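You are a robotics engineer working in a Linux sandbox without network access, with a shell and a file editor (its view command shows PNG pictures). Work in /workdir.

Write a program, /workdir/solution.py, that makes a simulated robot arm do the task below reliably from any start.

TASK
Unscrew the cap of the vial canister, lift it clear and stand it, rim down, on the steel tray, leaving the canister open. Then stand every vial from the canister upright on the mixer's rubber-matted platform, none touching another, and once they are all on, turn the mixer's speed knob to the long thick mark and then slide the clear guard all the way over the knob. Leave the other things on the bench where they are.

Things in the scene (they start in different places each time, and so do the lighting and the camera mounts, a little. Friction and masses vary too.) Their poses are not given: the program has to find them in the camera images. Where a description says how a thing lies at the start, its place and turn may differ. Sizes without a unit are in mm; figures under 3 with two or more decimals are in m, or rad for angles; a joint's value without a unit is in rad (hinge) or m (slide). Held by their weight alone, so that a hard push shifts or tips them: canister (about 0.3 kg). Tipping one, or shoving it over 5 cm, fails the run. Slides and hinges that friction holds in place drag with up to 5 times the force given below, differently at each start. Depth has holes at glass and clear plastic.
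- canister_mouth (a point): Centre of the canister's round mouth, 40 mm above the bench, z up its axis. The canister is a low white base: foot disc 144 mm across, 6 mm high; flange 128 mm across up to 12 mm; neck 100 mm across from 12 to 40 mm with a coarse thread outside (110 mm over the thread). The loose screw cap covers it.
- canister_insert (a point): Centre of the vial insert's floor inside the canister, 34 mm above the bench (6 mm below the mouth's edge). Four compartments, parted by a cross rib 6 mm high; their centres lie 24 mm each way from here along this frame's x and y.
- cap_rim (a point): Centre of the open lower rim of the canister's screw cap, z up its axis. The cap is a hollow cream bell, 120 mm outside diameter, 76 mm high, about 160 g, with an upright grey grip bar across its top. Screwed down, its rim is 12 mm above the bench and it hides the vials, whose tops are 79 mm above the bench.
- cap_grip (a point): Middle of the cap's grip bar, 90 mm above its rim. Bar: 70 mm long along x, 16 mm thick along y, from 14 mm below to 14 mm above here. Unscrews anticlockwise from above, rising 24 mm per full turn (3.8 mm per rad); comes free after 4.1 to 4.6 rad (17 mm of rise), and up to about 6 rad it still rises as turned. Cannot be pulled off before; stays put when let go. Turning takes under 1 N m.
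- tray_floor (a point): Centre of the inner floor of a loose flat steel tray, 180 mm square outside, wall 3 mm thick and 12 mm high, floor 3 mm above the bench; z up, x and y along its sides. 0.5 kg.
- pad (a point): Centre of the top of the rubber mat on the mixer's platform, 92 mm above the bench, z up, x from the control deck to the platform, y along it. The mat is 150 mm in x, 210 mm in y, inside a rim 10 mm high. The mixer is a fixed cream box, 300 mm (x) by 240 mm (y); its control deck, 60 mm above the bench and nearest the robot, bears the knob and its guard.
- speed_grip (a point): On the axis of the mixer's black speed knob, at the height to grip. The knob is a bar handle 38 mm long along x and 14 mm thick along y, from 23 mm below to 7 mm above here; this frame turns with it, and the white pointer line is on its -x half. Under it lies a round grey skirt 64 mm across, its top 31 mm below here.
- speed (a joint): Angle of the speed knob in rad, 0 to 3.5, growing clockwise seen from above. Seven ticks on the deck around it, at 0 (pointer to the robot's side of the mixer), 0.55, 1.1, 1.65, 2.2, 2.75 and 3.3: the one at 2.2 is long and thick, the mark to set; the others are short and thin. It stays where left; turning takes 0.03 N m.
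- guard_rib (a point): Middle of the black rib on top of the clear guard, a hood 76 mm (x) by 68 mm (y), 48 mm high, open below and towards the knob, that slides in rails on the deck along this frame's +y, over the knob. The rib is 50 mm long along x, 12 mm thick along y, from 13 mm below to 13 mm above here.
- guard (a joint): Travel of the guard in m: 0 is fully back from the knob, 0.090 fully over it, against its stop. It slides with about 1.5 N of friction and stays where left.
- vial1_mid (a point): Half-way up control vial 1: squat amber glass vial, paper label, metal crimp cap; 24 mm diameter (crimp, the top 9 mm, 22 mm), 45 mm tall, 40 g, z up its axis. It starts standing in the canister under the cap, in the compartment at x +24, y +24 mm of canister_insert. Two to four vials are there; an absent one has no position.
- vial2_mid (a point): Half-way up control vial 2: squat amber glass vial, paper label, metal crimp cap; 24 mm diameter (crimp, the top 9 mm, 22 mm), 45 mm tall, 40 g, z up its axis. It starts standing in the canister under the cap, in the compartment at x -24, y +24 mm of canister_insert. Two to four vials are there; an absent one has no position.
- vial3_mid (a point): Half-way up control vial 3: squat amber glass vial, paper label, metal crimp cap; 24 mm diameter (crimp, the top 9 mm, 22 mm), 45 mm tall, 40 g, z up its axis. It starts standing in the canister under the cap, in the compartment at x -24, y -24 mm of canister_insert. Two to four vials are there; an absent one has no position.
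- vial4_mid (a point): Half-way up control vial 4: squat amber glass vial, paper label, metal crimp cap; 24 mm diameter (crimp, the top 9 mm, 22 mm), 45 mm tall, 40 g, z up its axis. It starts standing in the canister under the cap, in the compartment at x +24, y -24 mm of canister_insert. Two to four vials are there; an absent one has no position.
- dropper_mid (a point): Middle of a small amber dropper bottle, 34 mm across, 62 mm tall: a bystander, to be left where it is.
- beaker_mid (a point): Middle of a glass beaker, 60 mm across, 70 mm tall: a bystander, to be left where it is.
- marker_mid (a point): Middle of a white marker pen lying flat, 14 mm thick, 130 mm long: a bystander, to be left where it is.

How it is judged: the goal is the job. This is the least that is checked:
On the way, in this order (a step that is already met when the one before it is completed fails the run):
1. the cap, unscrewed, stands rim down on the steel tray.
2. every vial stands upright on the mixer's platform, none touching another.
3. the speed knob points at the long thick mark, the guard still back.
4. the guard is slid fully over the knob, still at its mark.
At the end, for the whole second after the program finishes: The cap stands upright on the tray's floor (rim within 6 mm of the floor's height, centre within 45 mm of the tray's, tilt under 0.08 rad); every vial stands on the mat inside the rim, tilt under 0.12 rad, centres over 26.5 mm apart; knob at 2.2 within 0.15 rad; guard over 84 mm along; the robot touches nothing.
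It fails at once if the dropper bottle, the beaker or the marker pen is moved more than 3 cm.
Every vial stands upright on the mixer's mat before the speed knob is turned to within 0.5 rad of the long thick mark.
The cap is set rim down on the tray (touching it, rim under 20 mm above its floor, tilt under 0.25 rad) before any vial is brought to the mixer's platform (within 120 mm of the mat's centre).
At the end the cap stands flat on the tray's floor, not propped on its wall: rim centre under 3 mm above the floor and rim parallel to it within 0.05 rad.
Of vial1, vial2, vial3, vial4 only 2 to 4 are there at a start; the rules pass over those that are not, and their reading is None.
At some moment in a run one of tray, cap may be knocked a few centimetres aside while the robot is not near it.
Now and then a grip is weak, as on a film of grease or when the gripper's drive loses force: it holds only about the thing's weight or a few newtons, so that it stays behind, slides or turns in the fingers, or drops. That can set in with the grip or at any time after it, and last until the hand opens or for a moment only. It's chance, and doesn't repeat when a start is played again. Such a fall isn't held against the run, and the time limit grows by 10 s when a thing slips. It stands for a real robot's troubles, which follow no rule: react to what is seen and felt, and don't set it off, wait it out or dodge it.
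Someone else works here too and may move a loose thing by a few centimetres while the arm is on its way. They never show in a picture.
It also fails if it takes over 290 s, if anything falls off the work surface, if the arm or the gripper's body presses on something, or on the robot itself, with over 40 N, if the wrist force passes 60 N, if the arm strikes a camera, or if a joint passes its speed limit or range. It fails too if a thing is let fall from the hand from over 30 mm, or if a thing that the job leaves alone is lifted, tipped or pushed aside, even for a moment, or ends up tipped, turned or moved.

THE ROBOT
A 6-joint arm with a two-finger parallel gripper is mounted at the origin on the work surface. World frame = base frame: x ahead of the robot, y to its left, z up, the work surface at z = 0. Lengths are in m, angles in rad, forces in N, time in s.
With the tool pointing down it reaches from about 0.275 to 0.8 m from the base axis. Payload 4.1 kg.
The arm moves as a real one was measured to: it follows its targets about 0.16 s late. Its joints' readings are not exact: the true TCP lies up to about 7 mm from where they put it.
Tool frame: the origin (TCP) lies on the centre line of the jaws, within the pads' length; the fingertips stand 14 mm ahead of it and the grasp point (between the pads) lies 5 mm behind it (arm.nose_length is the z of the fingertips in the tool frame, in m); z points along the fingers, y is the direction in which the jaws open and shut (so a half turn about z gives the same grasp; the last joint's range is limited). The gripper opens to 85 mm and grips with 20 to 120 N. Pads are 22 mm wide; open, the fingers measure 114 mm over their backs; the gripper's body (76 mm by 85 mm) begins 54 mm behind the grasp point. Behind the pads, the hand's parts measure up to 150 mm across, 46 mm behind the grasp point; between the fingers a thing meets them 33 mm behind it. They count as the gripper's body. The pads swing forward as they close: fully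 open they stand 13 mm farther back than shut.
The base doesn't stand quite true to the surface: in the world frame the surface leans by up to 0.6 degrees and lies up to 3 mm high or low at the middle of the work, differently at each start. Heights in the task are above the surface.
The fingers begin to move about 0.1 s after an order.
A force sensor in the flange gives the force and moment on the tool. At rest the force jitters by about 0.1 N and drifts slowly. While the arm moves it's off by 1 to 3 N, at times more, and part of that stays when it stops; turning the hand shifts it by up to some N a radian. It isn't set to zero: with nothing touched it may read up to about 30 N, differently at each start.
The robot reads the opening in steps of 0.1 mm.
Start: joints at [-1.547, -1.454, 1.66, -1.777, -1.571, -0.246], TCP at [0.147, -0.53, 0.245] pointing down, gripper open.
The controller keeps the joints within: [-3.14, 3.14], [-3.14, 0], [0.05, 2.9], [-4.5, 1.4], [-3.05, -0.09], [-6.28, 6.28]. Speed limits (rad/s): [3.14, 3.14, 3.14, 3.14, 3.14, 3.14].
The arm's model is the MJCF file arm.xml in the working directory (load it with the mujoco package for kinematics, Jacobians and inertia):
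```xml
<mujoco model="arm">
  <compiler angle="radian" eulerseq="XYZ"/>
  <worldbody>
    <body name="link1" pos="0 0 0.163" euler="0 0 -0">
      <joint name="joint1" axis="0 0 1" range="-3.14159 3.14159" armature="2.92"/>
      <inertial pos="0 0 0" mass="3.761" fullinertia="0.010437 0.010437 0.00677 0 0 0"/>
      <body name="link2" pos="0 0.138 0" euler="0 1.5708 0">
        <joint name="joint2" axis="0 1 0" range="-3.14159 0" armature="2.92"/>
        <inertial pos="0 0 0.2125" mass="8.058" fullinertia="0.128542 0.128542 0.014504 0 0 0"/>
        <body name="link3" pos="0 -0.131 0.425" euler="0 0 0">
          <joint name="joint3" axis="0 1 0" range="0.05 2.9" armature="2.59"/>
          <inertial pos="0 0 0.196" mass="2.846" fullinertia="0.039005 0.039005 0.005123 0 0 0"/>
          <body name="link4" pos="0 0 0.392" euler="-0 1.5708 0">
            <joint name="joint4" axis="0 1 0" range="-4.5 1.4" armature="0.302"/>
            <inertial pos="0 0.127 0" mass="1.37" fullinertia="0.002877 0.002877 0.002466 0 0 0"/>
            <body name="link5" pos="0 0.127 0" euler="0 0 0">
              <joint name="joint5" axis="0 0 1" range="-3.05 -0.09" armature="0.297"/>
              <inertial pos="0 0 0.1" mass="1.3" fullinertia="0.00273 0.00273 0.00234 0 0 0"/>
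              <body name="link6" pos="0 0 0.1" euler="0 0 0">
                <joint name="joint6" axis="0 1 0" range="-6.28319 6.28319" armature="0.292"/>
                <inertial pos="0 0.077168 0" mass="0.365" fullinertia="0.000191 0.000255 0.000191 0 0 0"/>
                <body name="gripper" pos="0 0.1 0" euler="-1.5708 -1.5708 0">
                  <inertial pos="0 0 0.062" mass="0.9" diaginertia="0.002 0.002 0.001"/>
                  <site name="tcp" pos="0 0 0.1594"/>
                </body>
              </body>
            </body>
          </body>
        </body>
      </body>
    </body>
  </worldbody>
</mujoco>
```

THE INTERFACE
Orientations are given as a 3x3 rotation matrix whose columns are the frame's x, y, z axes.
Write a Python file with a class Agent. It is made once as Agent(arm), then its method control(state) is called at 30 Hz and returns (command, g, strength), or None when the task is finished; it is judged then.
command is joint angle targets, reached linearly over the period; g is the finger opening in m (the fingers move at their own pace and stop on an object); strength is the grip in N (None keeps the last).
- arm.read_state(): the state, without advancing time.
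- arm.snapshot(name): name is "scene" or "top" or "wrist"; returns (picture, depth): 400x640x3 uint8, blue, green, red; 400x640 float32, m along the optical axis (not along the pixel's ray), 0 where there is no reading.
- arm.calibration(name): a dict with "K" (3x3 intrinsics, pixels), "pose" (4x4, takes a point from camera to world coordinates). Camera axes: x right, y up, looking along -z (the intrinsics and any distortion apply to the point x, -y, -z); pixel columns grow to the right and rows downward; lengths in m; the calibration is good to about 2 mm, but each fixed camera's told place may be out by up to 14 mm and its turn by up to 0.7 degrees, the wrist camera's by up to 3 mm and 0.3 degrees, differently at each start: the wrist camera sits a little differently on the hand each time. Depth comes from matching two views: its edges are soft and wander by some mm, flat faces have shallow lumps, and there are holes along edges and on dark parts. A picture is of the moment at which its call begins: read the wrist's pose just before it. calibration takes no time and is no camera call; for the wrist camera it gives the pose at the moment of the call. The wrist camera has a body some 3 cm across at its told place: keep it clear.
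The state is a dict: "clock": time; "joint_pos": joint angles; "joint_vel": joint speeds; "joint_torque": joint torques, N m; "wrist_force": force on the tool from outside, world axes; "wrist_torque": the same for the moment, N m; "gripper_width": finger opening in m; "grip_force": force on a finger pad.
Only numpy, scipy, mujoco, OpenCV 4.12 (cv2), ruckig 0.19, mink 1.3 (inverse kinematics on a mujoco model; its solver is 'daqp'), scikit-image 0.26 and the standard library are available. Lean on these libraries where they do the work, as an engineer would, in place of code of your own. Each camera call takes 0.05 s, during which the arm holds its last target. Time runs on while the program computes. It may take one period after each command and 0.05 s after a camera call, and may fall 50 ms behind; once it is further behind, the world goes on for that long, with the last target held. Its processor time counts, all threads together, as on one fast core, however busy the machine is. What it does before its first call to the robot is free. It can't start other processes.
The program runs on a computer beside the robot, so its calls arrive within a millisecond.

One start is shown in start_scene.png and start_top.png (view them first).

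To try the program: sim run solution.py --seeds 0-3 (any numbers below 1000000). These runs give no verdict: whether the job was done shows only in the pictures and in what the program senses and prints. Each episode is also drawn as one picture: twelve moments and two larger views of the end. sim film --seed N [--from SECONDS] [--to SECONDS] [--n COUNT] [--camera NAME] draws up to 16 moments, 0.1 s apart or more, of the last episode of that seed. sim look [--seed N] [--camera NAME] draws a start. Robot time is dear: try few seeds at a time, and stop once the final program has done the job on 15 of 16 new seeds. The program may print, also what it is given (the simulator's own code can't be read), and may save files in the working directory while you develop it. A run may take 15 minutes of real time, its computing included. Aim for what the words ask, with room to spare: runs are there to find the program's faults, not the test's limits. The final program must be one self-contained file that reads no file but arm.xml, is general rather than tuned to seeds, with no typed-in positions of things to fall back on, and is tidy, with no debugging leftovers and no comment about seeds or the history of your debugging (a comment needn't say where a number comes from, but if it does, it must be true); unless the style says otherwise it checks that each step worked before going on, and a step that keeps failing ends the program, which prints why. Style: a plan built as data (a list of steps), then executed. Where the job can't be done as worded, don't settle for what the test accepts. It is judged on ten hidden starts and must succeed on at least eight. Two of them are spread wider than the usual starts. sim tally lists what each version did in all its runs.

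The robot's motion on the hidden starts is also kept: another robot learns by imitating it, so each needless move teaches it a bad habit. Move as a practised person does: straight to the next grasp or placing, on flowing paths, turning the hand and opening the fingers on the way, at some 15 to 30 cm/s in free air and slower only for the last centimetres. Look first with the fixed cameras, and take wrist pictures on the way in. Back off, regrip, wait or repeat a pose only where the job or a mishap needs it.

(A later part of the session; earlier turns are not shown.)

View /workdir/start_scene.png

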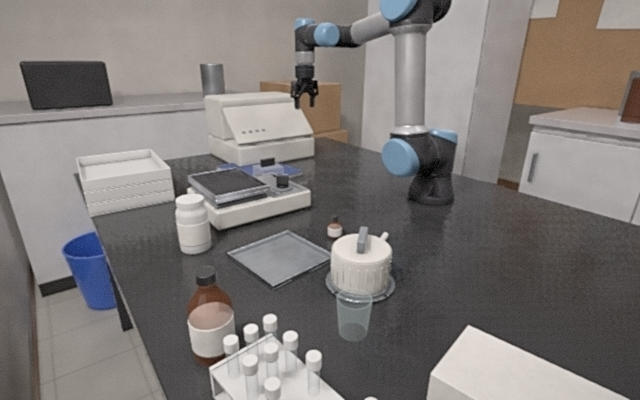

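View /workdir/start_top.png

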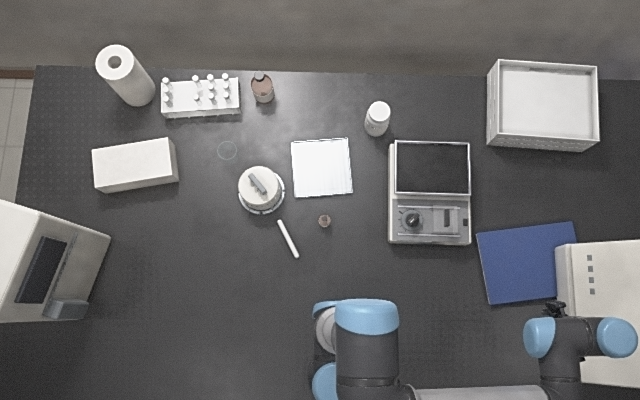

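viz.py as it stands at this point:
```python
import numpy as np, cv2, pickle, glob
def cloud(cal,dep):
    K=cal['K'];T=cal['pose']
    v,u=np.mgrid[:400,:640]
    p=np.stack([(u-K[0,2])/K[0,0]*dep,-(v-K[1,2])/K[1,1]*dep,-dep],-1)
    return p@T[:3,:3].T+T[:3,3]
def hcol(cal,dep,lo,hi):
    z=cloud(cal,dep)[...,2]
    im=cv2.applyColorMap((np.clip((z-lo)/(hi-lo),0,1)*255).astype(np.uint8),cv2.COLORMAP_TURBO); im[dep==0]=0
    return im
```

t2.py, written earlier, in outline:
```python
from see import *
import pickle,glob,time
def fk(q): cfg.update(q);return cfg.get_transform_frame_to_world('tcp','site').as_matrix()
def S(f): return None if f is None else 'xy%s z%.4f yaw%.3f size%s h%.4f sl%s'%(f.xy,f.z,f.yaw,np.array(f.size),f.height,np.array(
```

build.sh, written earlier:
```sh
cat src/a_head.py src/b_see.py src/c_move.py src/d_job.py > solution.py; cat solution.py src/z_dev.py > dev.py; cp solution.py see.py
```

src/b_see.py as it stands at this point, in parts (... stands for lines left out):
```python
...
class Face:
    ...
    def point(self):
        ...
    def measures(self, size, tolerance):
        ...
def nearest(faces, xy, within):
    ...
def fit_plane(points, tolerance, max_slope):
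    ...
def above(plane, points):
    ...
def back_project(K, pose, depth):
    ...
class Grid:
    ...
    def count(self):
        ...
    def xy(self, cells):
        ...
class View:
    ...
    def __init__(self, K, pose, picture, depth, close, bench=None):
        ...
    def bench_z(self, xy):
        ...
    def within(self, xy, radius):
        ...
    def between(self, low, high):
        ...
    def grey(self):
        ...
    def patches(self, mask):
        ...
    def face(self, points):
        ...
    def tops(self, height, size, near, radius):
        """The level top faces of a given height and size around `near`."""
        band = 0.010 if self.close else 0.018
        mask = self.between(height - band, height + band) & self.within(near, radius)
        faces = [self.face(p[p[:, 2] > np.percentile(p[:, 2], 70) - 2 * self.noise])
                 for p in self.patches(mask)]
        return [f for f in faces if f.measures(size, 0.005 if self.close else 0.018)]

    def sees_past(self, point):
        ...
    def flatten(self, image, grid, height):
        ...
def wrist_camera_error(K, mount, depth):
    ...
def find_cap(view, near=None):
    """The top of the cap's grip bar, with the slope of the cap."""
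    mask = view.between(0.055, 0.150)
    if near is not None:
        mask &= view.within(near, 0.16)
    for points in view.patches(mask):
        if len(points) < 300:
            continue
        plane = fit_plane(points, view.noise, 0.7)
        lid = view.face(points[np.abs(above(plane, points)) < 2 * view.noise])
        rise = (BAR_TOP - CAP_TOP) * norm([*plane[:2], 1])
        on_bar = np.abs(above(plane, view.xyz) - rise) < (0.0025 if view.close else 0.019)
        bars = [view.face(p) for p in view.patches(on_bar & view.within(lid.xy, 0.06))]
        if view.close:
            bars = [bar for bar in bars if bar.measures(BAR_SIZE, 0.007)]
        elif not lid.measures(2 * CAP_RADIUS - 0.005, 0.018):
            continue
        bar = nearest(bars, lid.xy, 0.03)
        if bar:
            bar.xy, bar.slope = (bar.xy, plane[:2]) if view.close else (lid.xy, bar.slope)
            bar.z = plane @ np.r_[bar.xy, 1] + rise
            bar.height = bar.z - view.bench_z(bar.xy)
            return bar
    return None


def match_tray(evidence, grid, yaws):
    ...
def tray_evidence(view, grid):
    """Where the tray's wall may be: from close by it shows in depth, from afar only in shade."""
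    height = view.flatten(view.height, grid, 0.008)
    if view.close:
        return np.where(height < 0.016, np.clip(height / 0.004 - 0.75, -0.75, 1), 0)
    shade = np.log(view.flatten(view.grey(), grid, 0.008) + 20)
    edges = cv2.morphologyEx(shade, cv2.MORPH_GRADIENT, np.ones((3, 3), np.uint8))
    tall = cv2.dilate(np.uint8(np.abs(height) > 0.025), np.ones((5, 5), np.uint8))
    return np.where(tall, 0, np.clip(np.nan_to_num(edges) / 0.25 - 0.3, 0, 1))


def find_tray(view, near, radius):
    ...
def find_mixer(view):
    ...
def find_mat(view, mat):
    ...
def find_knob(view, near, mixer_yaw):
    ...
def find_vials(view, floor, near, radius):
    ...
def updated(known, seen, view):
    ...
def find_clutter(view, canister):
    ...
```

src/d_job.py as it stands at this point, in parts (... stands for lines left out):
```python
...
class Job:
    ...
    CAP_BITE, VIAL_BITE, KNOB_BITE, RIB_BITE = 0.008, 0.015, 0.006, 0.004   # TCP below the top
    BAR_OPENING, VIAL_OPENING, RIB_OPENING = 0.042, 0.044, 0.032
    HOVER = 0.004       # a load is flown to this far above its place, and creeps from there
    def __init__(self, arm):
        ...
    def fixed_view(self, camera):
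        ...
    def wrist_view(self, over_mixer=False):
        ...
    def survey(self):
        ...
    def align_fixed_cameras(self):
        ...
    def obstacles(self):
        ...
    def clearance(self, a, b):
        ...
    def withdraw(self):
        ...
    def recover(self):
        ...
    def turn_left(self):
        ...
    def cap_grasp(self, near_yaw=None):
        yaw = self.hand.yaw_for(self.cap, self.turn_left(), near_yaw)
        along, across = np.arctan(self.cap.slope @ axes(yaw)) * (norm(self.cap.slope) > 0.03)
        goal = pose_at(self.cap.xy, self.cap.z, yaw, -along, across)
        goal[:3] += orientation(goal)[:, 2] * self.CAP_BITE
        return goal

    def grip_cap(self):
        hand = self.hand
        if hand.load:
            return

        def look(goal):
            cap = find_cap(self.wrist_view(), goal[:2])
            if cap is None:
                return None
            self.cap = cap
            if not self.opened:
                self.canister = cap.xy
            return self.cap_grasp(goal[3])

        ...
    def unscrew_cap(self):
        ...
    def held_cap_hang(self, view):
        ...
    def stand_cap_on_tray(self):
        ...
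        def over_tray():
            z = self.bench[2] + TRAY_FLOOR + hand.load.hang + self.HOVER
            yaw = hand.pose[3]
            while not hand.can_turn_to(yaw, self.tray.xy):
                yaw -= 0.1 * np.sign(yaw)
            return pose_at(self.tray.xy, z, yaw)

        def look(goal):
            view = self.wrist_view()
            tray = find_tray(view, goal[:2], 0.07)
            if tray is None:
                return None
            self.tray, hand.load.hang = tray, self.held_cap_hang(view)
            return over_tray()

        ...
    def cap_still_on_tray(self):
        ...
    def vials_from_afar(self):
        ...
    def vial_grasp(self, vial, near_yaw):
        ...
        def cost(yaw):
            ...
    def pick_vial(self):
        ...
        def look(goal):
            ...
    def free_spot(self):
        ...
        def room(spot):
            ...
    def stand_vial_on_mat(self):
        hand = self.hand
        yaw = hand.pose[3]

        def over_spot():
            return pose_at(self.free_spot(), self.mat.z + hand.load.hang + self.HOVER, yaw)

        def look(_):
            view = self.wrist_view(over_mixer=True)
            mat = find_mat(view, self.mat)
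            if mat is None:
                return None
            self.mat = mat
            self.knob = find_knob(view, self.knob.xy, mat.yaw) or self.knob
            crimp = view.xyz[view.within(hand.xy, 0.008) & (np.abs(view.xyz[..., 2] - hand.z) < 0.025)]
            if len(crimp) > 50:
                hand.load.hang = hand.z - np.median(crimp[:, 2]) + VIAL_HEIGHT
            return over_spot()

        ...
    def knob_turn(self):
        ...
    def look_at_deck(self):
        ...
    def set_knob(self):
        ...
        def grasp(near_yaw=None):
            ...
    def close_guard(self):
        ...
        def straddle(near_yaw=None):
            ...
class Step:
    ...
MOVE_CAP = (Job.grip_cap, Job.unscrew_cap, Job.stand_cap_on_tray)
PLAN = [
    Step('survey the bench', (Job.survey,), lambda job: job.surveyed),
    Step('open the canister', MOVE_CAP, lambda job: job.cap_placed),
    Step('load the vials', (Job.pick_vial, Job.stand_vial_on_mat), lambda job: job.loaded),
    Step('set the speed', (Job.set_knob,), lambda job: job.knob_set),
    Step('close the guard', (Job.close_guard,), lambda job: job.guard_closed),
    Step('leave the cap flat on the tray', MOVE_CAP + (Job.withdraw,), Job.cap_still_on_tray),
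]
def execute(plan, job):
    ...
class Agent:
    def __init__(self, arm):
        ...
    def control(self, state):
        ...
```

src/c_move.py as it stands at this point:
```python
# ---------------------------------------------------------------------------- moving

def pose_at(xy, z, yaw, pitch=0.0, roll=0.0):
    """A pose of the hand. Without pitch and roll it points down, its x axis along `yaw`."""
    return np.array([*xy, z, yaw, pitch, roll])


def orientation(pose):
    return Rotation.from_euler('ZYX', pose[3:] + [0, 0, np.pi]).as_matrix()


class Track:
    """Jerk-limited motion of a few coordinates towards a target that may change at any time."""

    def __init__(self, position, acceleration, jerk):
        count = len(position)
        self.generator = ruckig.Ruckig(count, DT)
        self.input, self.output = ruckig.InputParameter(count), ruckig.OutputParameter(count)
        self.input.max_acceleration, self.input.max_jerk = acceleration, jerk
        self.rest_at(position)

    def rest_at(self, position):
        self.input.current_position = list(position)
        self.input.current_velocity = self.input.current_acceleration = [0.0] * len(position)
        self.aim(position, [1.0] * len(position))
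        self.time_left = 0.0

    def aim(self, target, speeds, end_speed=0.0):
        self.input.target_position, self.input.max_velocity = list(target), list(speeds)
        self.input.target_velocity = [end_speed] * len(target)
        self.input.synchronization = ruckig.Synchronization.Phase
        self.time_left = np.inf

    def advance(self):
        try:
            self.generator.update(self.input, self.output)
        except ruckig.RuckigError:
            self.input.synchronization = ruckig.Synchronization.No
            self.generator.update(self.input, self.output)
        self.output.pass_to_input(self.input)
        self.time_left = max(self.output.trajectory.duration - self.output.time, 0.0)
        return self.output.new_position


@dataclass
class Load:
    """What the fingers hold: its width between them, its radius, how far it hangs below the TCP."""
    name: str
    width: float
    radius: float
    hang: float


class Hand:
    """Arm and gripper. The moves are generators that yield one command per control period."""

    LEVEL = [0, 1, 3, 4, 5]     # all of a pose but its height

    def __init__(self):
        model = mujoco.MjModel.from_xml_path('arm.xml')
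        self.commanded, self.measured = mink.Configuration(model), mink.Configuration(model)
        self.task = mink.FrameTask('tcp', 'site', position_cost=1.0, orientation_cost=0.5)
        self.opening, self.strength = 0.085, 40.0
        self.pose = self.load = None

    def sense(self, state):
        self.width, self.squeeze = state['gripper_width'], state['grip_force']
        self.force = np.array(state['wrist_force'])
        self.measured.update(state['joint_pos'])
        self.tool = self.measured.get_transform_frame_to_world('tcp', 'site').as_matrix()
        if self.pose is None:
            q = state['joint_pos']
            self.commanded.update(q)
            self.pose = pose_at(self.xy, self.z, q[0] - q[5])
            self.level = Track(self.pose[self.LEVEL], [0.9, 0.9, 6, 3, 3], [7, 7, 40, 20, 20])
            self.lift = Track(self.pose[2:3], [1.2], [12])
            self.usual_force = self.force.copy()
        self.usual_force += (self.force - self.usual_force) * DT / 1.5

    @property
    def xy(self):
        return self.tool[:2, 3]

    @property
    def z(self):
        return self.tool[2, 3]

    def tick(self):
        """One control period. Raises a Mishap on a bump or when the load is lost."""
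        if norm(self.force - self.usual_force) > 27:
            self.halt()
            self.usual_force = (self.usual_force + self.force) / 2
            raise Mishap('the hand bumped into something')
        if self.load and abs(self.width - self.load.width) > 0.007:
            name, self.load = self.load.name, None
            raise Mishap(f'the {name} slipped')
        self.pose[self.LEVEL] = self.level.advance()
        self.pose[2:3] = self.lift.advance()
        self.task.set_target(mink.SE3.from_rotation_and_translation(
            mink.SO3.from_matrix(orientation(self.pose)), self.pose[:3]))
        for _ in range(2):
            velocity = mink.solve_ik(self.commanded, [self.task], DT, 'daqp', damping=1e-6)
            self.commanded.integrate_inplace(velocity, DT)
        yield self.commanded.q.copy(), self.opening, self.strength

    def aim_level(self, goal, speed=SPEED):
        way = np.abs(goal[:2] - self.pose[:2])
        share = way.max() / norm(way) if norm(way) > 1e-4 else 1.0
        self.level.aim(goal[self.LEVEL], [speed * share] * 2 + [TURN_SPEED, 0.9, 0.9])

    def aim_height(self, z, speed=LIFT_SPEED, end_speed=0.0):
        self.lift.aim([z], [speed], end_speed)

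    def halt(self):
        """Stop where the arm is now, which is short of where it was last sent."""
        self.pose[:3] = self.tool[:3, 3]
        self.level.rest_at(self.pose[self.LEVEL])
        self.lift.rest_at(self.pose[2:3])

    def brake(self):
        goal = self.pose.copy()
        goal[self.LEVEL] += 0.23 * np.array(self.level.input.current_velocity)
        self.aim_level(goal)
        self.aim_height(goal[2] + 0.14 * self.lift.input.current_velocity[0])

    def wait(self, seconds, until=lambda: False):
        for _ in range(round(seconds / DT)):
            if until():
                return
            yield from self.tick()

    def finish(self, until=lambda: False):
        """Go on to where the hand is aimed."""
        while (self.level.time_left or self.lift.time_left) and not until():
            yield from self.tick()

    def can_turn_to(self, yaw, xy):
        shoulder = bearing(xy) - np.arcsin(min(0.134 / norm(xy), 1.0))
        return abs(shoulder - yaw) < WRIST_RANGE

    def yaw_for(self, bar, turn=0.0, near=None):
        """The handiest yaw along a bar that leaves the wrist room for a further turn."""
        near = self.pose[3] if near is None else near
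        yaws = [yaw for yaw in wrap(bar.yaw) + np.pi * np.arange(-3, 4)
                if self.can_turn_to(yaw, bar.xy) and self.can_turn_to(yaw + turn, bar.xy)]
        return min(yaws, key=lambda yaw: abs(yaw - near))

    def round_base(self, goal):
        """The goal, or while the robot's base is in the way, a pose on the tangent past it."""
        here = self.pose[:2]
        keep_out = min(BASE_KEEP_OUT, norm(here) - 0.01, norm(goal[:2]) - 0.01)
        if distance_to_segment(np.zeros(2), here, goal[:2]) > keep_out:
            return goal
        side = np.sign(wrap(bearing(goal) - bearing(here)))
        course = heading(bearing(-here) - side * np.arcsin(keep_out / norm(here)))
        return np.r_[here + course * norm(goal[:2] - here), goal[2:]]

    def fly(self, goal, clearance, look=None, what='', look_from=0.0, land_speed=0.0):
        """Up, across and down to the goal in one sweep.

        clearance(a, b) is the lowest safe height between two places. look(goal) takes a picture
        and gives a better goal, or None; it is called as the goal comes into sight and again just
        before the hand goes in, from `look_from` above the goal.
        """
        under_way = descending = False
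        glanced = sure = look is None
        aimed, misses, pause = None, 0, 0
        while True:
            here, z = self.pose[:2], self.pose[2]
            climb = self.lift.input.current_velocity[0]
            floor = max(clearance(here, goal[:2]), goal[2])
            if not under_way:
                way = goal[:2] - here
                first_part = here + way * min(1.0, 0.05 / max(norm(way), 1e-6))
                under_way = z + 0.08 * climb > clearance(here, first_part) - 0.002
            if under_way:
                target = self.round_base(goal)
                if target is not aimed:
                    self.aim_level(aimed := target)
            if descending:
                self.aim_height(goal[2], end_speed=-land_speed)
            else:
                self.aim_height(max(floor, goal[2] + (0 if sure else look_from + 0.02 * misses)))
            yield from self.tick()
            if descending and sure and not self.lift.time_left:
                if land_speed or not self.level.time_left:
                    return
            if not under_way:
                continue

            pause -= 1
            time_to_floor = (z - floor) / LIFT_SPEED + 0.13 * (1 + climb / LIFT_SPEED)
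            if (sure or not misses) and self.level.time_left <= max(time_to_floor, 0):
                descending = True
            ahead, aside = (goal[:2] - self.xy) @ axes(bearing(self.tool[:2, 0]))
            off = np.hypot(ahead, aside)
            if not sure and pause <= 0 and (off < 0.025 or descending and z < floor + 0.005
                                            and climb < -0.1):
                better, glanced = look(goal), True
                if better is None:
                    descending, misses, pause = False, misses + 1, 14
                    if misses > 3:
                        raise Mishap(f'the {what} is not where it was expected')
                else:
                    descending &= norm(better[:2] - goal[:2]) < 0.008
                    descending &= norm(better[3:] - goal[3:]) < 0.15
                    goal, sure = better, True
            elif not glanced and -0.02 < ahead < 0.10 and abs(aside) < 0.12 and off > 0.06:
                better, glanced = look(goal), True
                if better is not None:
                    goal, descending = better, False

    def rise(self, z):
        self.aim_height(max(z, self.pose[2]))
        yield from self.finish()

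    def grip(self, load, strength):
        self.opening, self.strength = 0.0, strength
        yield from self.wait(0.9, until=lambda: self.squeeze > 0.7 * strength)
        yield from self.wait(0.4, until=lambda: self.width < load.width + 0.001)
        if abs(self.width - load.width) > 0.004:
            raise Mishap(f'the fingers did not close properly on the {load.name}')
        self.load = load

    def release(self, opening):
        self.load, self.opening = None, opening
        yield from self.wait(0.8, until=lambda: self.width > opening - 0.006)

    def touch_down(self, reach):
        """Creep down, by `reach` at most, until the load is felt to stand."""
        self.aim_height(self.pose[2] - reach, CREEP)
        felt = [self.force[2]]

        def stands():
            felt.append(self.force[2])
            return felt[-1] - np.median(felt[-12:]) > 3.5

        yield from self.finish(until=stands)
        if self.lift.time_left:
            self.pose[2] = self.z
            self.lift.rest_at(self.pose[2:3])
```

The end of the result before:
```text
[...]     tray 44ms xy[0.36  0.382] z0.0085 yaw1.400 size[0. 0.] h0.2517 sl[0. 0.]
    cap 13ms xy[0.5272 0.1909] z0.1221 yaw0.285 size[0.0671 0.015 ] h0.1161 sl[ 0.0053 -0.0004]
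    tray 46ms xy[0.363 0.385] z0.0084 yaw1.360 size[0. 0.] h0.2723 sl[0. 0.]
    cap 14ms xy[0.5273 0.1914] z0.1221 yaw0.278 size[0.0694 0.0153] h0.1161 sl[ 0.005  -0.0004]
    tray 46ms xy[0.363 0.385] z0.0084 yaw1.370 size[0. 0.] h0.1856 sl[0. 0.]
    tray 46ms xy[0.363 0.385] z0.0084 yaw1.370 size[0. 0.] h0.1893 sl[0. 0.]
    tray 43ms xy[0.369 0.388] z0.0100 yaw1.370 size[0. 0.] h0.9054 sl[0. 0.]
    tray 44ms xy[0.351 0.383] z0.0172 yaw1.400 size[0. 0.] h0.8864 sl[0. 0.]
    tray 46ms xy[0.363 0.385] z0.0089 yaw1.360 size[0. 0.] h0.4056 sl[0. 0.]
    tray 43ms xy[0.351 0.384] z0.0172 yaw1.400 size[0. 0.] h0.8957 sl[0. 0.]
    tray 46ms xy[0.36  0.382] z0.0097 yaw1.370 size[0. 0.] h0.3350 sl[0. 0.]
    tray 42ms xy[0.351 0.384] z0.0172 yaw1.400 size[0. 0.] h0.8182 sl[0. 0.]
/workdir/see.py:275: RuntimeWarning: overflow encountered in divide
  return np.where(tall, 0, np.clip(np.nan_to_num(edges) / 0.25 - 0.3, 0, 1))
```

```bash
cd /workdir; python - <<'E'
s=open('src/b_see.py').read()
s=s.replace("shade = np.log(view.flatten(view.grey(), grid, 0.008) + 20)","shade = np.log(np.nan_to_num(view.flatten(view.grey(), grid, 0.008)) + 20)").replace("np.nan_to_num(edges)","edges")
open('src/b_see.py','w').write(s)
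E
sh build.sh; time sim run dev.py --seeds 1; cat $(ls -t data/r_*.txt | head -1)
```

```text
seed 1: ran (51.55 s, 0.83 s of it while the program computed)
  peaks (forces smoothed over 0.04 s; joint_speed as a share of its limit): {'wrist_N': 16.49, 'joint_speed': 0.6}; upsets: ['cap knocked at 42.7 s']
  printed:
    50.1 Done.
    50.1 data/r_217844396_3642 vials 3 knob err -0.005 rib-knob [-0.4709  0.404 ] cap-tray [-0.0362  0.0091] mount [-0.0801 -3.1642  0.    ] shift [ 15.1053 -25.3494]
seed 1 drawn, picture: /workdir/pics/film_4_1.png
1 run
0.00   pic 0 top [ 0.1466 -0.5301  0.2453]
0.00   pic 1 scene [ 0.1466 -0.5301  0.2453]
0.00     find_cap (353.6 386.3 110.1) yaw-0.044 69x17 h114.5 sl0.000
0.00     find_cap (376.9 366.1 106.9) yaw0.046 68x34 h114.5 sl0.000
0.00     find_tray (693.0 58.0 -8.2) yaw1.270 0x0 h930.2 sl0.000
0.00     find_mixer [(586.2 -240.1 75.1) yaw0.078 0x0 h0.0 sl0.000; (426.1 -197.3 78.1) yaw-0.753 38x18 h89.2 sl0.000]
0.00   pic 2 wrist [ 0.1466 -0.5301  0.2453]
0.00     wrist_camera_error [-0.0001 -0.0032  0.    ]
0.94 fly begin
4.28   pic 3 wrist [0.3368 0.2749 0.2185]
4.28     find_cap (368.7 360.1 119.5) yaw-0.006 67x16 h115.8 sl0.007
4.62   pic 4 wrist [0.3474 0.3526 0.2209]
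4.62     find_cap (368.7 361.0 119.8) yaw-0.019 67x16 h115.8 sl0.009
5.47 fly end [ 0.3687  0.361   0.1118 -0.0194  0.      0.    ] w42.0 sq0
5.47 grip begin
5.78 grip end [ 0.3687  0.361   0.1118 -0.0194  0.      0.    ] w14.7 sq61
8.88 fly begin
10.84   pic 5 wrist [0.6256 0.1137 0.1893]
10.84     find_tray (702.1 26.7 5.0) yaw1.270 0x0 h258.6 sl0.000
11.26   pic 6 wrist [0.6894 0.0434 0.1884]
11.26     find_tray (702.1 29.7 5.1) yaw1.240 0x0 h322.4 sl0.000
11.94 fly end [0.7021 0.0297 0.1063 4.9306 0.     0.    ] w14.7 sq60
11.94 touch_down begin
12.34 touch_down end [0.7021 0.0297 0.1016 4.9306 0.     0.    ] w14.7 sq61
12.34 release begin
12.61 release end [0.7021 0.0297 0.1016 4.9306 0.     0.    ] w37.9 sq0
12.61   pic 7 wrist [0.7021 0.0297 0.1015]
12.61     find_cap (702.5 29.7 108.7) yaw-1.358 69x15 h106.8 sl0.007
12.61   pic 8 top [0.7021 0.0297 0.1015]
12.61     find_vials [(403.5 350.6 62.2) yaw-0.609 16x12 h67.7 sl0.000; (353.7 335.1 64.5) yaw-1.550 24x18 h69.5 sl0.000; (339.4 379.0 66.4) yaw0.654 22x20 h70.8 sl0.000]
12.61 fly begin
14.78   pic 9 wrist [0.4191 0.3349 0.1561]
14.78     find_vials [(352.2 332.5 82.5) yaw-0.611 22x21 h78.6 sl0.000; (398.7 346.4 82.5) yaw1.152 21x20 h79.0 sl0.000; (339.8 378.3 82.5) yaw-1.012 21x20 h78.7 sl0.000]
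15.29 fly end [0.3987 0.3464 0.0675 4.3306 0.     0.    ] w44.0 sq0
15.29 grip begin
15.56 grip end [0.3987 0.3464 0.0675 4.3306 0.     0.    ] w22.7 sq31
15.56 fly begin
18.26   pic 10 wrist [ 0.5844 -0.1722  0.1441]
18.26     find_mat (591.0 -262.2 94.5) yaw0.078 0x0 h0.0 sl0.000
18.26     find_knob (434.8 -219.9 108.0) yaw-0.872 37x13 h104.5 sl0.000
18.71   pic 11 wrist [ 0.6139 -0.2702  0.1409]
18.71     find_mat (589.5 -268.3 94.7) yaw0.078 0x0 h0.0 sl0.000
18.71     find_knob (435.6 -219.9 108.0) yaw-0.885 39x14 h104.6 sl0.000
19.02 fly end [ 0.6223 -0.2932  0.129   4.3306  0.      0.    ] w22.7 sq30
19.02 touch_down begin
19.36 touch_down end [ 0.6217 -0.2959  0.124   4.3306  0.      0.    ] w22.7 sq30
19.36 release begin
19.59 release end [ 0.6217 -0.2959  0.124   4.3306  0.      0.    ] w41.0 sq0
19.59   pic 12 wrist [ 0.6217 -0.2959  0.1241]
19.59     find_vials [(622.3 -295.9 139.4) yaw1.037 23x21 h135.9 sl0.000]
19.59 fly begin
22.68   pic 13 wrist [0.3626 0.3102 0.1614]
22.68     find_vials [(351.6 332.6 82.5) yaw1.110 22x19 h78.7 sl0.000]
23.23 fly end [0.3516 0.3326 0.0675 4.2506 0.     0.    ] w44.0 sq0
23.23 grip begin
23.49 grip end [0.3516 0.3326 0.0675 4.2506 0.     0.    ] w22.7 sq31
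23.49 fly begin
26.12   pic 14 wrist [ 0.5203 -0.1735  0.1434]
26.12     find_mat (587.4 -266.5 94.5) yaw0.078 0x0 h0.0 sl0.000
26.12     find_knob (434.4 -220.7 107.9) yaw-0.859 37x14 h104.1 sl0.000
26.61   pic 15 wrist [ 0.5511 -0.2802  0.1434]
26.61     find_mat (587.5 -268.5 94.6) yaw0.078 0x0 h0.0 sl0.000
26.61     find_knob (435.0 -220.7 107.9) yaw-0.884 38x14 h104.1 sl0.000
26.99 fly end [ 0.5599 -0.3007  0.1287  4.2506  0.      0.    ] w22.7 sq30
26.99 touch_down begin
27.32 touch_down end [ 0.5599 -0.3007  0.1237  4.2506  0.      0.    ] w22.7 sq30
27.32 release begin
27.56 release end [ 0.5599 -0.3007  0.1237  4.2506  0.      0.    ] w41.0 sq0
27.56   pic 16 wrist [ 0.5599 -0.3007  0.1239]
27.56     find_vials [(560.6 -300.6 139.5) yaw0.849 22x20 h135.8 sl0.000]
27.56 fly begin
30.77   pic 17 wrist [0.347  0.3585 0.1578]
30.77     find_vials [(339.8 377.6 82.8) yaw1.440 20x20 h78.8 sl0.000]
31.29 fly end [0.3398 0.3776 0.0678 4.2506 0.     0.    ] w44.0 sq0
31.29 grip begin
31.56 grip end [0.3398 0.3776 0.0678 4.2506 0.     0.    ] w22.7 sq31
31.56 fly begin
34.16   pic 18 wrist [ 0.5555 -0.1019  0.1446]
34.16     find_mat (591.4 -266.2 94.4) yaw0.078 0x0 h0.0 sl0.000
34.16     find_knob None
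34.67   pic 19 wrist [ 0.605  -0.2136  0.1445]
34.67     find_mat (591.2 -264.2 94.6) yaw0.078 0x0 h0.0 sl0.000
34.67     find_knob (435.2 -220.1 108.0) yaw-0.864 39x14 h104.0 sl0.000
35.02 fly end [ 0.6188 -0.232   0.1289  4.2506  0.      0.    ] w22.7 sq30
35.02 touch_down begin
35.36 touch_down end [ 0.6188 -0.232   0.1239  4.2506  0.      0.    ] w22.7 sq30
35.36 release begin
35.59 release end [ 0.6188 -0.232   0.1239  4.2506  0.      0.    ] w41.0 sq0
35.59   pic 20 wrist [ 0.6188 -0.232   0.124 ]
35.59     find_vials [(619.4 -231.5 139.2) yaw0.931 22x21 h135.2 sl0.000]
35.59   pic 21 top [ 0.6188 -0.232   0.124 ]
35.59     find_vials []
35.59   pic 22 scene [ 0.6188 -0.232   0.124 ]
35.59     find_vials []
35.59 fly begin
36.84   pic 23 wrist [ 0.539  -0.227   0.1772]
36.84     find_knob (434.2 -220.7 107.9) yaw-0.848 37x13 h104.0 sl0.000
37.39   pic 24 wrist [ 0.4589 -0.2228  0.1764]
37.39     find_knob (433.3 -220.3 107.8) yaw-0.859 37x14 h103.8 sl0.000
37.94 fly end [ 0.4333 -0.2203  0.1018  2.2826  0.      0.    ] w42.0 sq0
37.94 grip begin
38.27 grip end [ 0.4333 -0.2203  0.1018  2.2826  0.      0.    ] w13.5 sq24
39.51 release begin
39.77 release end [ 0.4333 -0.2203  0.1018  1.0192  0.      0.    ] w36.7 sq0
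39.77   pic 25 wrist [ 0.4333 -0.2203  0.1018]
39.77     find_knob (434.9 -219.6 107.5) yaw-2.119 37x13 h103.6 sl0.000
39.77 fly begin
40.99   pic 26 wrist [ 0.4438 -0.2891  0.1721]
40.99     find_knob (435.6 -219.6 107.7) yaw-2.133 36x13 h103.7 sl0.000
41.51   pic 27 wrist [ 0.4482 -0.3124  0.1898]
41.51     find_knob (435.1 -220.7 107.7) yaw-2.117 36x15 h103.8 sl0.000
42.12 fly end [ 0.4401 -0.3095  0.1359  0.0776  0.      0.    ] w32.0 sq0
44.36   pic 28 wrist [ 0.4333 -0.2161  0.151 ]
44.36     find_knob None
44.36   pic 29 top [ 0.4333 -0.2161  0.151 ]
44.36     find_cap (689.5 60.1 95.7) yaw-1.355 70x24 h106.8 sl0.000
44.36     find_tray (706.1 33.7 -8.6) yaw1.270 0x0 h787.5 sl0.000
44.36 fly begin
46.19   pic 30 wrist [0.6731 0.0415 0.1935]
46.19     find_cap (684.9 56.1 108.9) yaw-1.300 68x15 h106.8 sl0.007
46.71 fly end [ 0.6849  0.0561  0.1009 -1.3     0.      0.    ] w42.0 sq0
46.71 grip begin
47.01 grip end [ 0.6849  0.0561  0.1009 -1.3     0.      0.    ] w14.7 sq62
47.04 fly begin
47.84   pic 31 wrist [0.6905 0.0505 0.1846]
47.84     find_tray (700.1 30.7 5.1) yaw1.270 0x0 h313.0 sl0.000
48.79 fly end [ 0.7001  0.0307  0.1057 -1.3     0.      0.    ] w14.7 sq61
48.79 touch_down begin
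49.19 touch_down end [ 0.7001  0.0307  0.1011 -1.3     0.      0.    ] w14.7 sq64
49.19 release begin
49.46 release end [ 0.7001  0.0307  0.1011 -1.3     0.      0.    ] w37.9 sq0
49.46   pic 32 wrist [0.7001 0.0306 0.101 ]
49.46     find_cap (700.3 31.5 108.7) yaw-1.315 69x15 h106.8 sl0.006
50.08 ## Done.
50.08   pic 33 top [0.7004 0.0306 0.1499]
50.08   pic 34 scene [0.7004 0.0306 0.1499]
50.08 ## data/r_217844396_3642 vials 3 knob err -0.005 rib-knob [-0.4709  0.404 ] cap-tray [-0.0362  0.0091] mount [-0.0801 -3.1642  0.    ] shift [ 15.1053 -25.3494]

real	2m27.730s
user	0m0.052s
sys	0m0.021s
```

View /workdir/pics/film_4_1.png

```bash
cd /workdir; cat > show.py <<'E'
import sys
from viz import *
pics,log=pickle.load(open(glob.glob('data/r_*%s*.pkl'%sys.argv[1])[0],'rb'))
t=[]
for i in sys.argv[2:]:
    p=pics[int(i)];im=np.hstack([p[3],hcol(p[2],p[4],-.01,.15)]);cv2.putText(im,'%s %.1f'%(i,p[1]),(5,20),0,.6,(0,255,0),2);t.append(im)
cv2.imwrite('m.png',np.vstack(t))
E
cat > plot.py <<'E'
import sys
from viz import *
pics,log=pickle.load(open(glob.glob('data/r_*%s*.pkl'%sys.argv[1])[0],'rb'))
t=np.array([l[0]['clock'] for l in log]);P=np.array([l[2][:3,3] for l in log]);F=np.array([l[0]['wrist_force'] for l in log]);M=np.array([l[0]['wrist_torque'] for l in log])
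V=np.gradient(P,t,axis=0)
t0,t1=(float(sys.argv[2]),float(sys.argv[3])) if len(sys.argv)>2 else (0,t[-1]);k=(t>=t0)&(t<=t1)
rows=[]
for name,Y in (('vxy vz',np.c_[np.hypot(V[:,0],V[:,1]),V[:,2]]),('z zcmd',np.c_[P[:,2],[l[1][2] for l in log]]),('F',F-F[k][0]),('Mz',M[:,2:]),('w',np.array([[l[0]['gripper_width'],l[0]['grip_force']/1e3] for l in log])),('qd6',np.array([l[0]['joint_vel'][5:] for l in log]))):
    I=np.full((210,1800,3),255,np.uint8);Y=Y[k];lo,hi=Y.min(),Y.max()+1e-9
    for s in range(int(t0)+1,int(t1)+1):
        x=int((s-t0)/(t1-t0)*1799);cv2.line(I,(x,0),(x,210),(225,)*3);cv2.putText(I,str(s),(x,205),0,.35,0)
    for j in range(Y.shape[1]): cv2.polylines(I,[np.c_[(t[k]-t0)/(t1-t0)*1799,190-(Y[:,j]-lo)/(hi-lo)*175].astype(np.int32)],False,[(0,0,220),(0,150,0),(220,0,0)][j],1,cv2.LINE_AA)
    cv2.putText(I,'%s %.3f..%.3f'%(name,lo,hi),(5,12),0,.5,0);rows.append(I)
cv2.imwrite('m2.png',np.vstack(rows))
E
python show.py 3642 9 11 27 28; python plot.py 3642
```

View /workdir/m.png

View /workdir/m2.png

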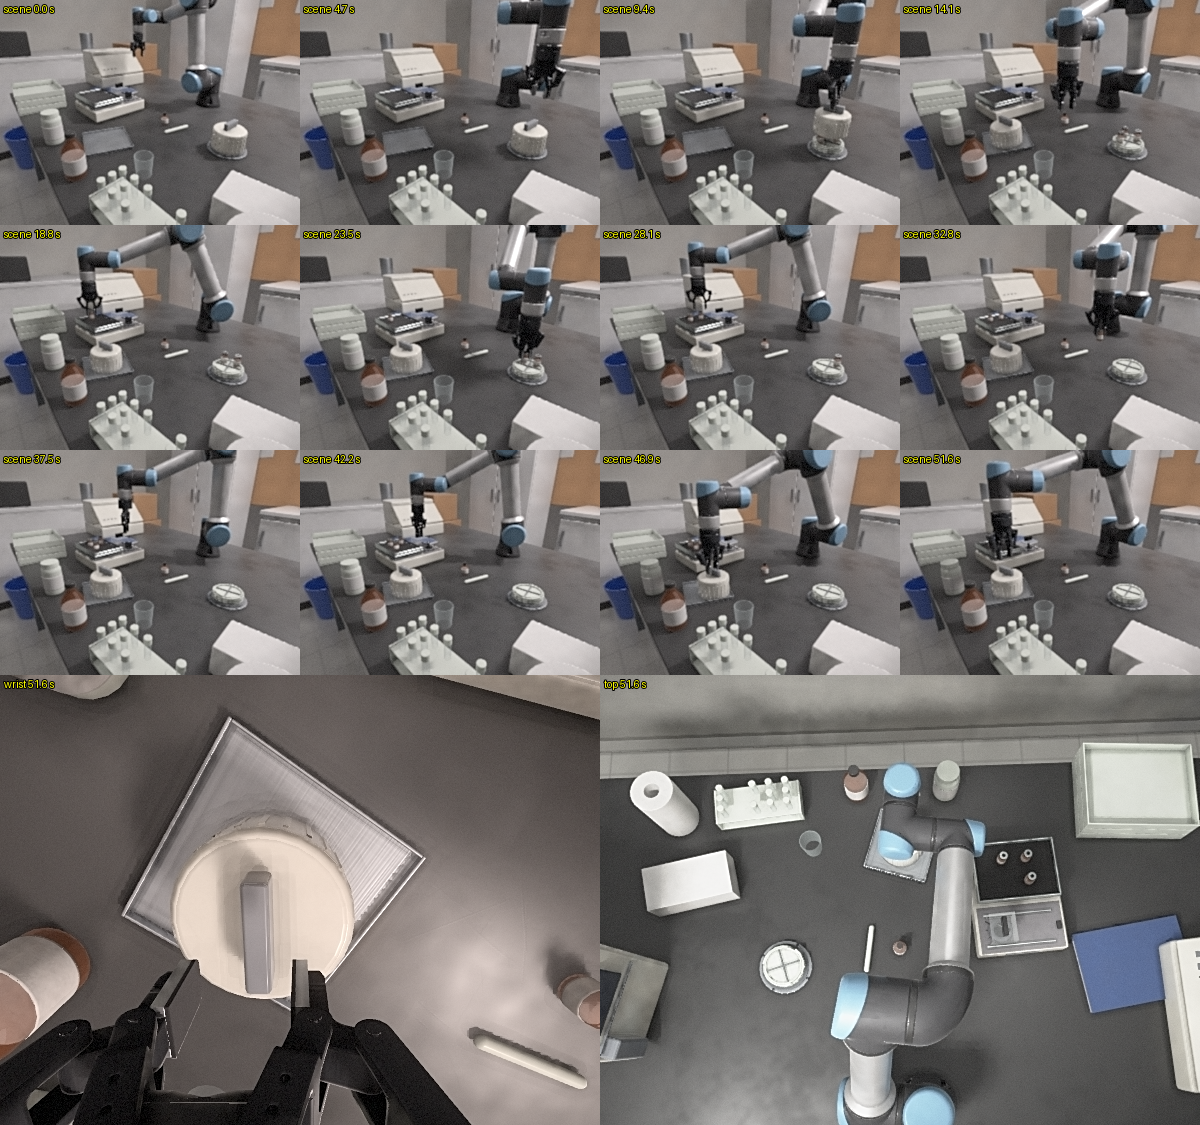

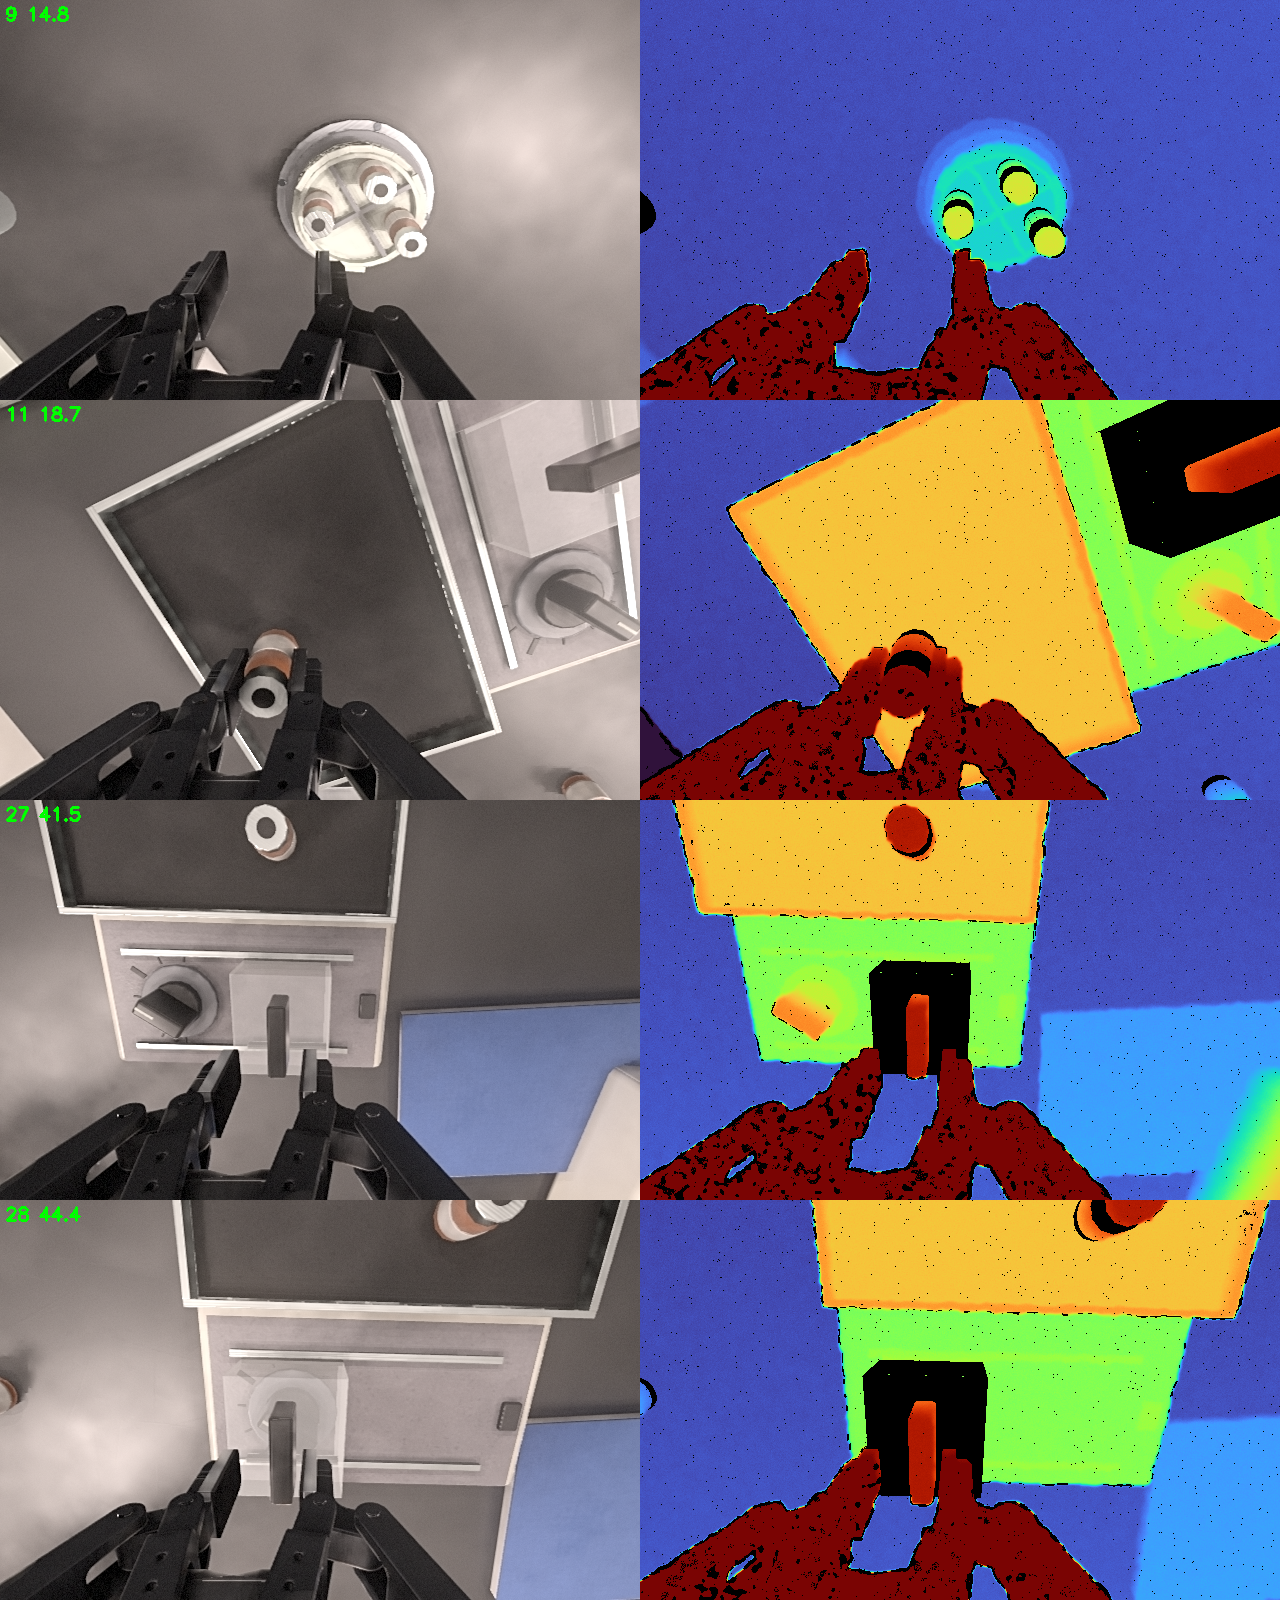

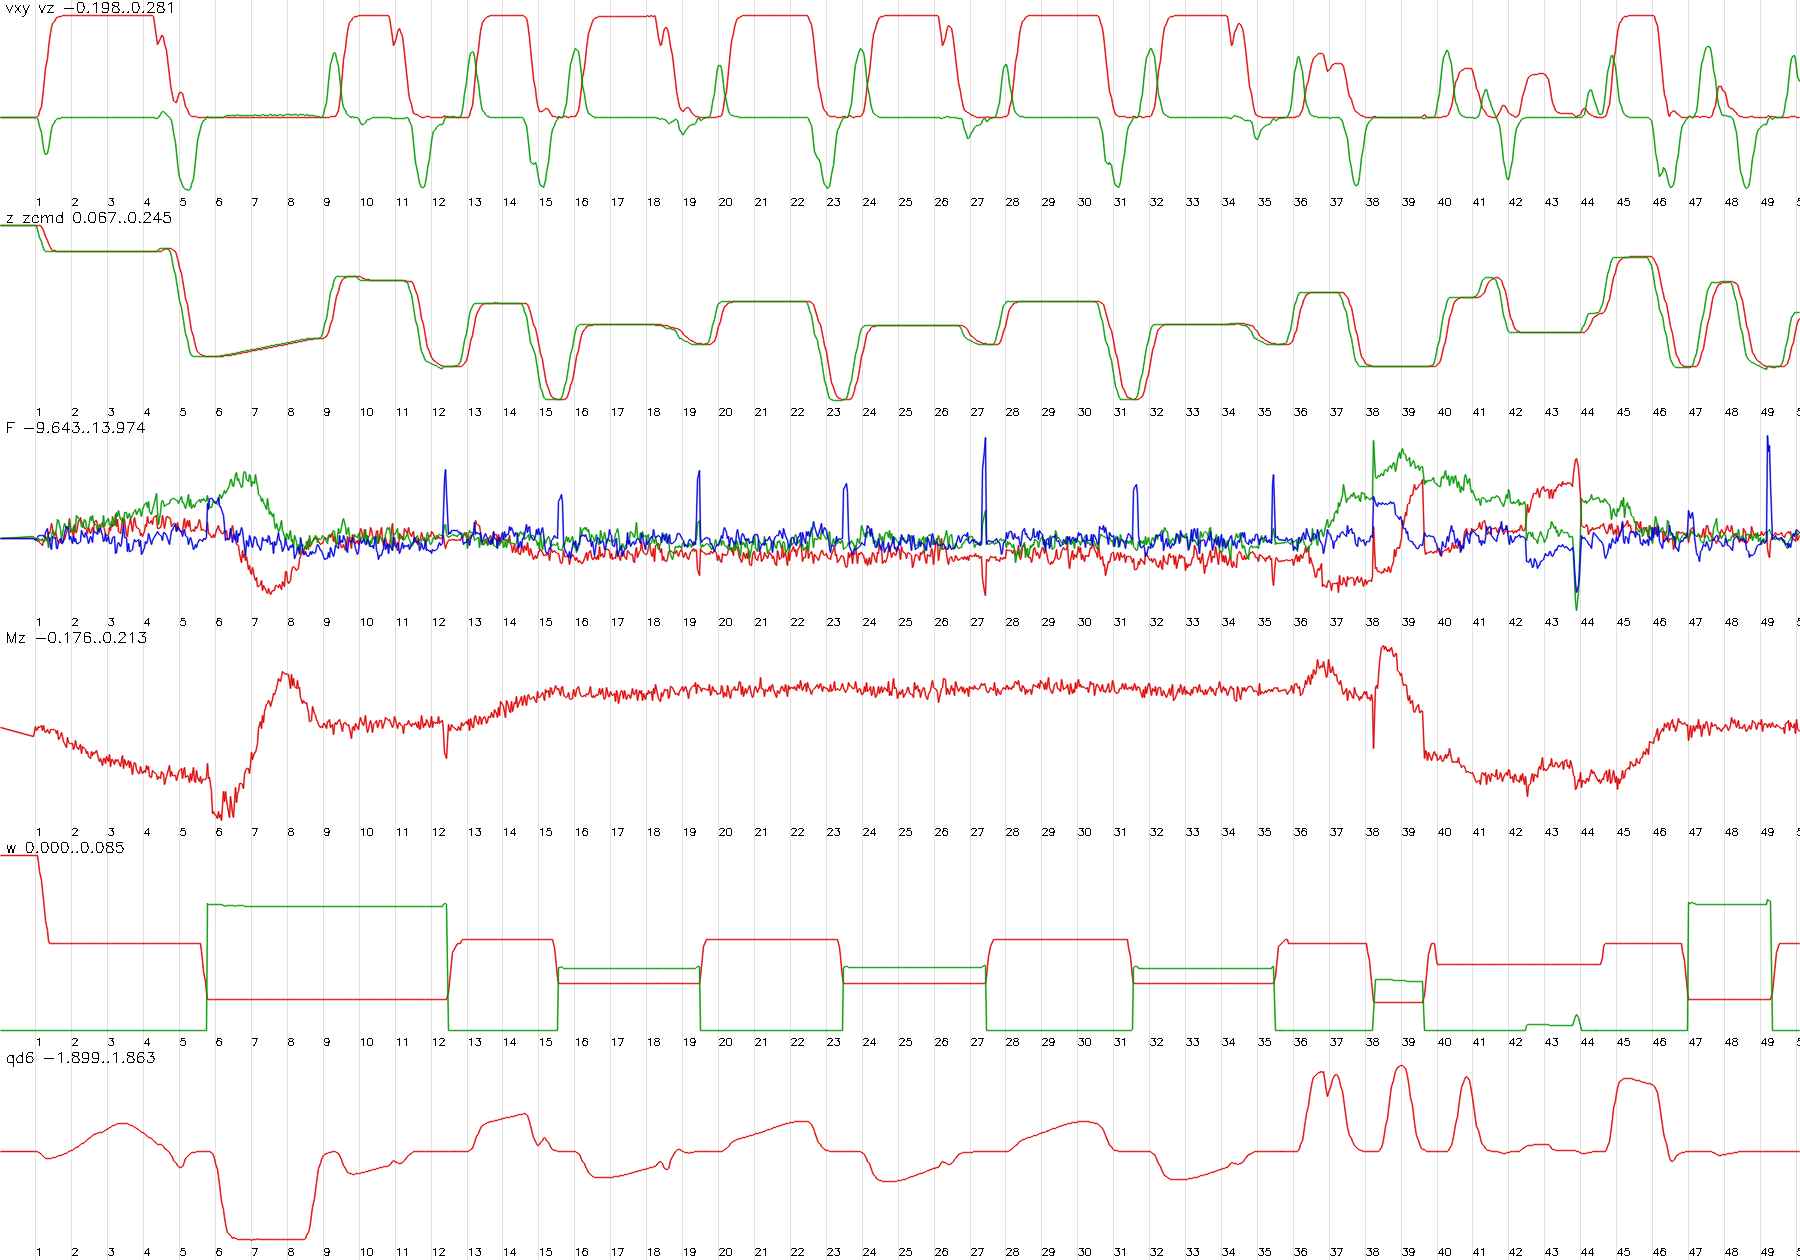

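```bash
cd /workdir; python - <<'E'
def rep(f,*prs):
    s=open(f).read()
    for a,b in prs:
        assert a in s,a
        s=s.replace(a,b)
    open(f,'w').write(s)
rep('src/b_see.py',("0.005 if self.close else 0.018)]","0.0065 if self.close else 0.018)]"),
("bar.xy, bar.slope = (bar.xy, plane[:2]) if view.close else (lid.xy, bar.slope)","bar.xy, bar.slope = bar.xy if view.close else lid.xy, plane[:2]"))
rep('src/d_job.py',("""        def look(_):
            view = self.wrist_view(over""","""        def look(goal):
            view = self.wrist_view(over"""),("            return over_spot()\n","            return steadied(goal, over_spot(), 0.008)\n"),("            return over_tray()\n","            return steadied(goal, over_tray(), 0.005)\n"),
("(norm(self.cap.slope) > 0.03)","(self.opened and norm(self.cap.slope) > 0.03)"))
rep('src/c_move.py',("def orientation",'''def steadied(goal, better, slack):
    """The better goal, without its sideways change if that is too small to matter."""
    return np.r_[goal[:2], better[2:]] if norm(better[:2] - goal[:2]) < slack else better


def orientation'''))
open('rep.py','w').write('''def rep(f,*prs):
    s=open(f).read()
    for a,b in prs:
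        assert a in s,a
        s=s.replace(a,b)
    open(f,'w').write(s)
''')
E
sh build.sh; cat > off.py <<'E'
from t2 import *
def load(k): return pickle.load(open(glob.glob('data/r_*%s*.pkl'%k)[0],'rb'))
def V(p,mixer=False): return View(p[2]['K'],p[2]['pose'],p[3],p[4],p[0]=='wrist',p[6] if mixer else None)
E
python -c "
from off import *
pics,log=load(3642);v=V(pics[26],1)
print([S(v.face(p[p[:,2]>np.percentile(p[:,2],70)-.0024])) for p in v.patches(v.between(.126,.146))])
v=V(pics[10],1)
for p in v.patches(v.between(.088,.106)): print(cv2.minAreaRect(p[:,:2]*1000))
"; time sim run dev.py --seeds 2-5
```

```text
['xy[ 0.5589 -0.2971] z0.1390 yaw-1.145 size[0.0214 0.021 ] h0.1350 sl[0. 0.]', 'xy[ 0.4534 -0.3058] z0.1396 yaw0.041 size[0.0207 0.0116] h0.1357 sl[0. 0.]']
((595.5118408203125, -247.1188507080078), (173.75677490234375, 187.17572021484375), 1.9531666040420532)
((433.17803955078125, -219.6248321533203), (20.076868057250977, 46.04722595214844), 40.85176467895508)
seed 2: ran (44.28 s, 0.44 s of it while the program computed)
  peaks (forces smoothed over 0.04 s; joint_speed as a share of its limit): {'wrist_N': 15.91, 'joint_speed': 0.63}; upsets: ['tray was moved 19 mm at 9.0 s']
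  printed:
    42.8 Done.
    42.8 data/r_218483877_5742 vials 4 knob err -0.031 rib-knob [-0.9561  0.1265] cap-tray [ 7.0971 -0.59  ] mount [-1.4775 -1.4584  0.    ] shift [-17.8683  -7.3756]
seed 3: stopped at 11.74 s: the force at the wrist passed 60 N (11.74 s, 0.46 s of it while the program computed)
  peaks (forces smoothed over 0.04 s; joint_speed as a share of its limit): {'wrist_N': 64.17, 'joint_speed': 0.6}; upsets: ['tray was moved 25 mm at 2.6 s']
  printed:
    11.7 Trying again to open the canister: the hand bumped into something.
seed 4: ran (37.22 s, 0.62 s of it while the program computed)
  peaks (forces smoothed over 0.04 s; joint_speed as a share of its limit): {'wrist_N': 17.35, 'joint_speed': 0.6}
  printed:
    35.6 Done.
    35.6 data/r_218468382_5745 vials 3 knob err -0.022 rib-knob [-0.0338  0.4574] cap-tray [ 0.284  -5.6334] mount [ 1.4299 -1.2816  0.    ] shift [10.2958 -4.8153]
seed 5: ran (49.48 s, 0.41 s of it while the program computed)
  peaks (forces smoothed over 0.04 s; joint_speed as a share of its limit): {'wrist_N': 19.46, 'joint_speed': 0.6}
  printed:
    48.0 Done.
    48.0 data/r_218478198_5746 vials 4 knob err -0.018 rib-knob [-1.1528  0.2059] cap-tray [1.5587 3.0563] mount [ 2.8546 -0.674   0.    ] shift [ 0.55   -4.7538]
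seed 2 drawn, picture: /workdir/pics/film_8_2.png
seed 3 drawn, picture: /workdir/pics/film_8_3.png
seed 4 drawn, picture: /workdir/pics/film_8_4.png
seed 5 drawn, picture: /workdir/pics/film_8_5.png
4 run

real	1m53.146s
user	0m0.039s
sys	0m0.015s
```

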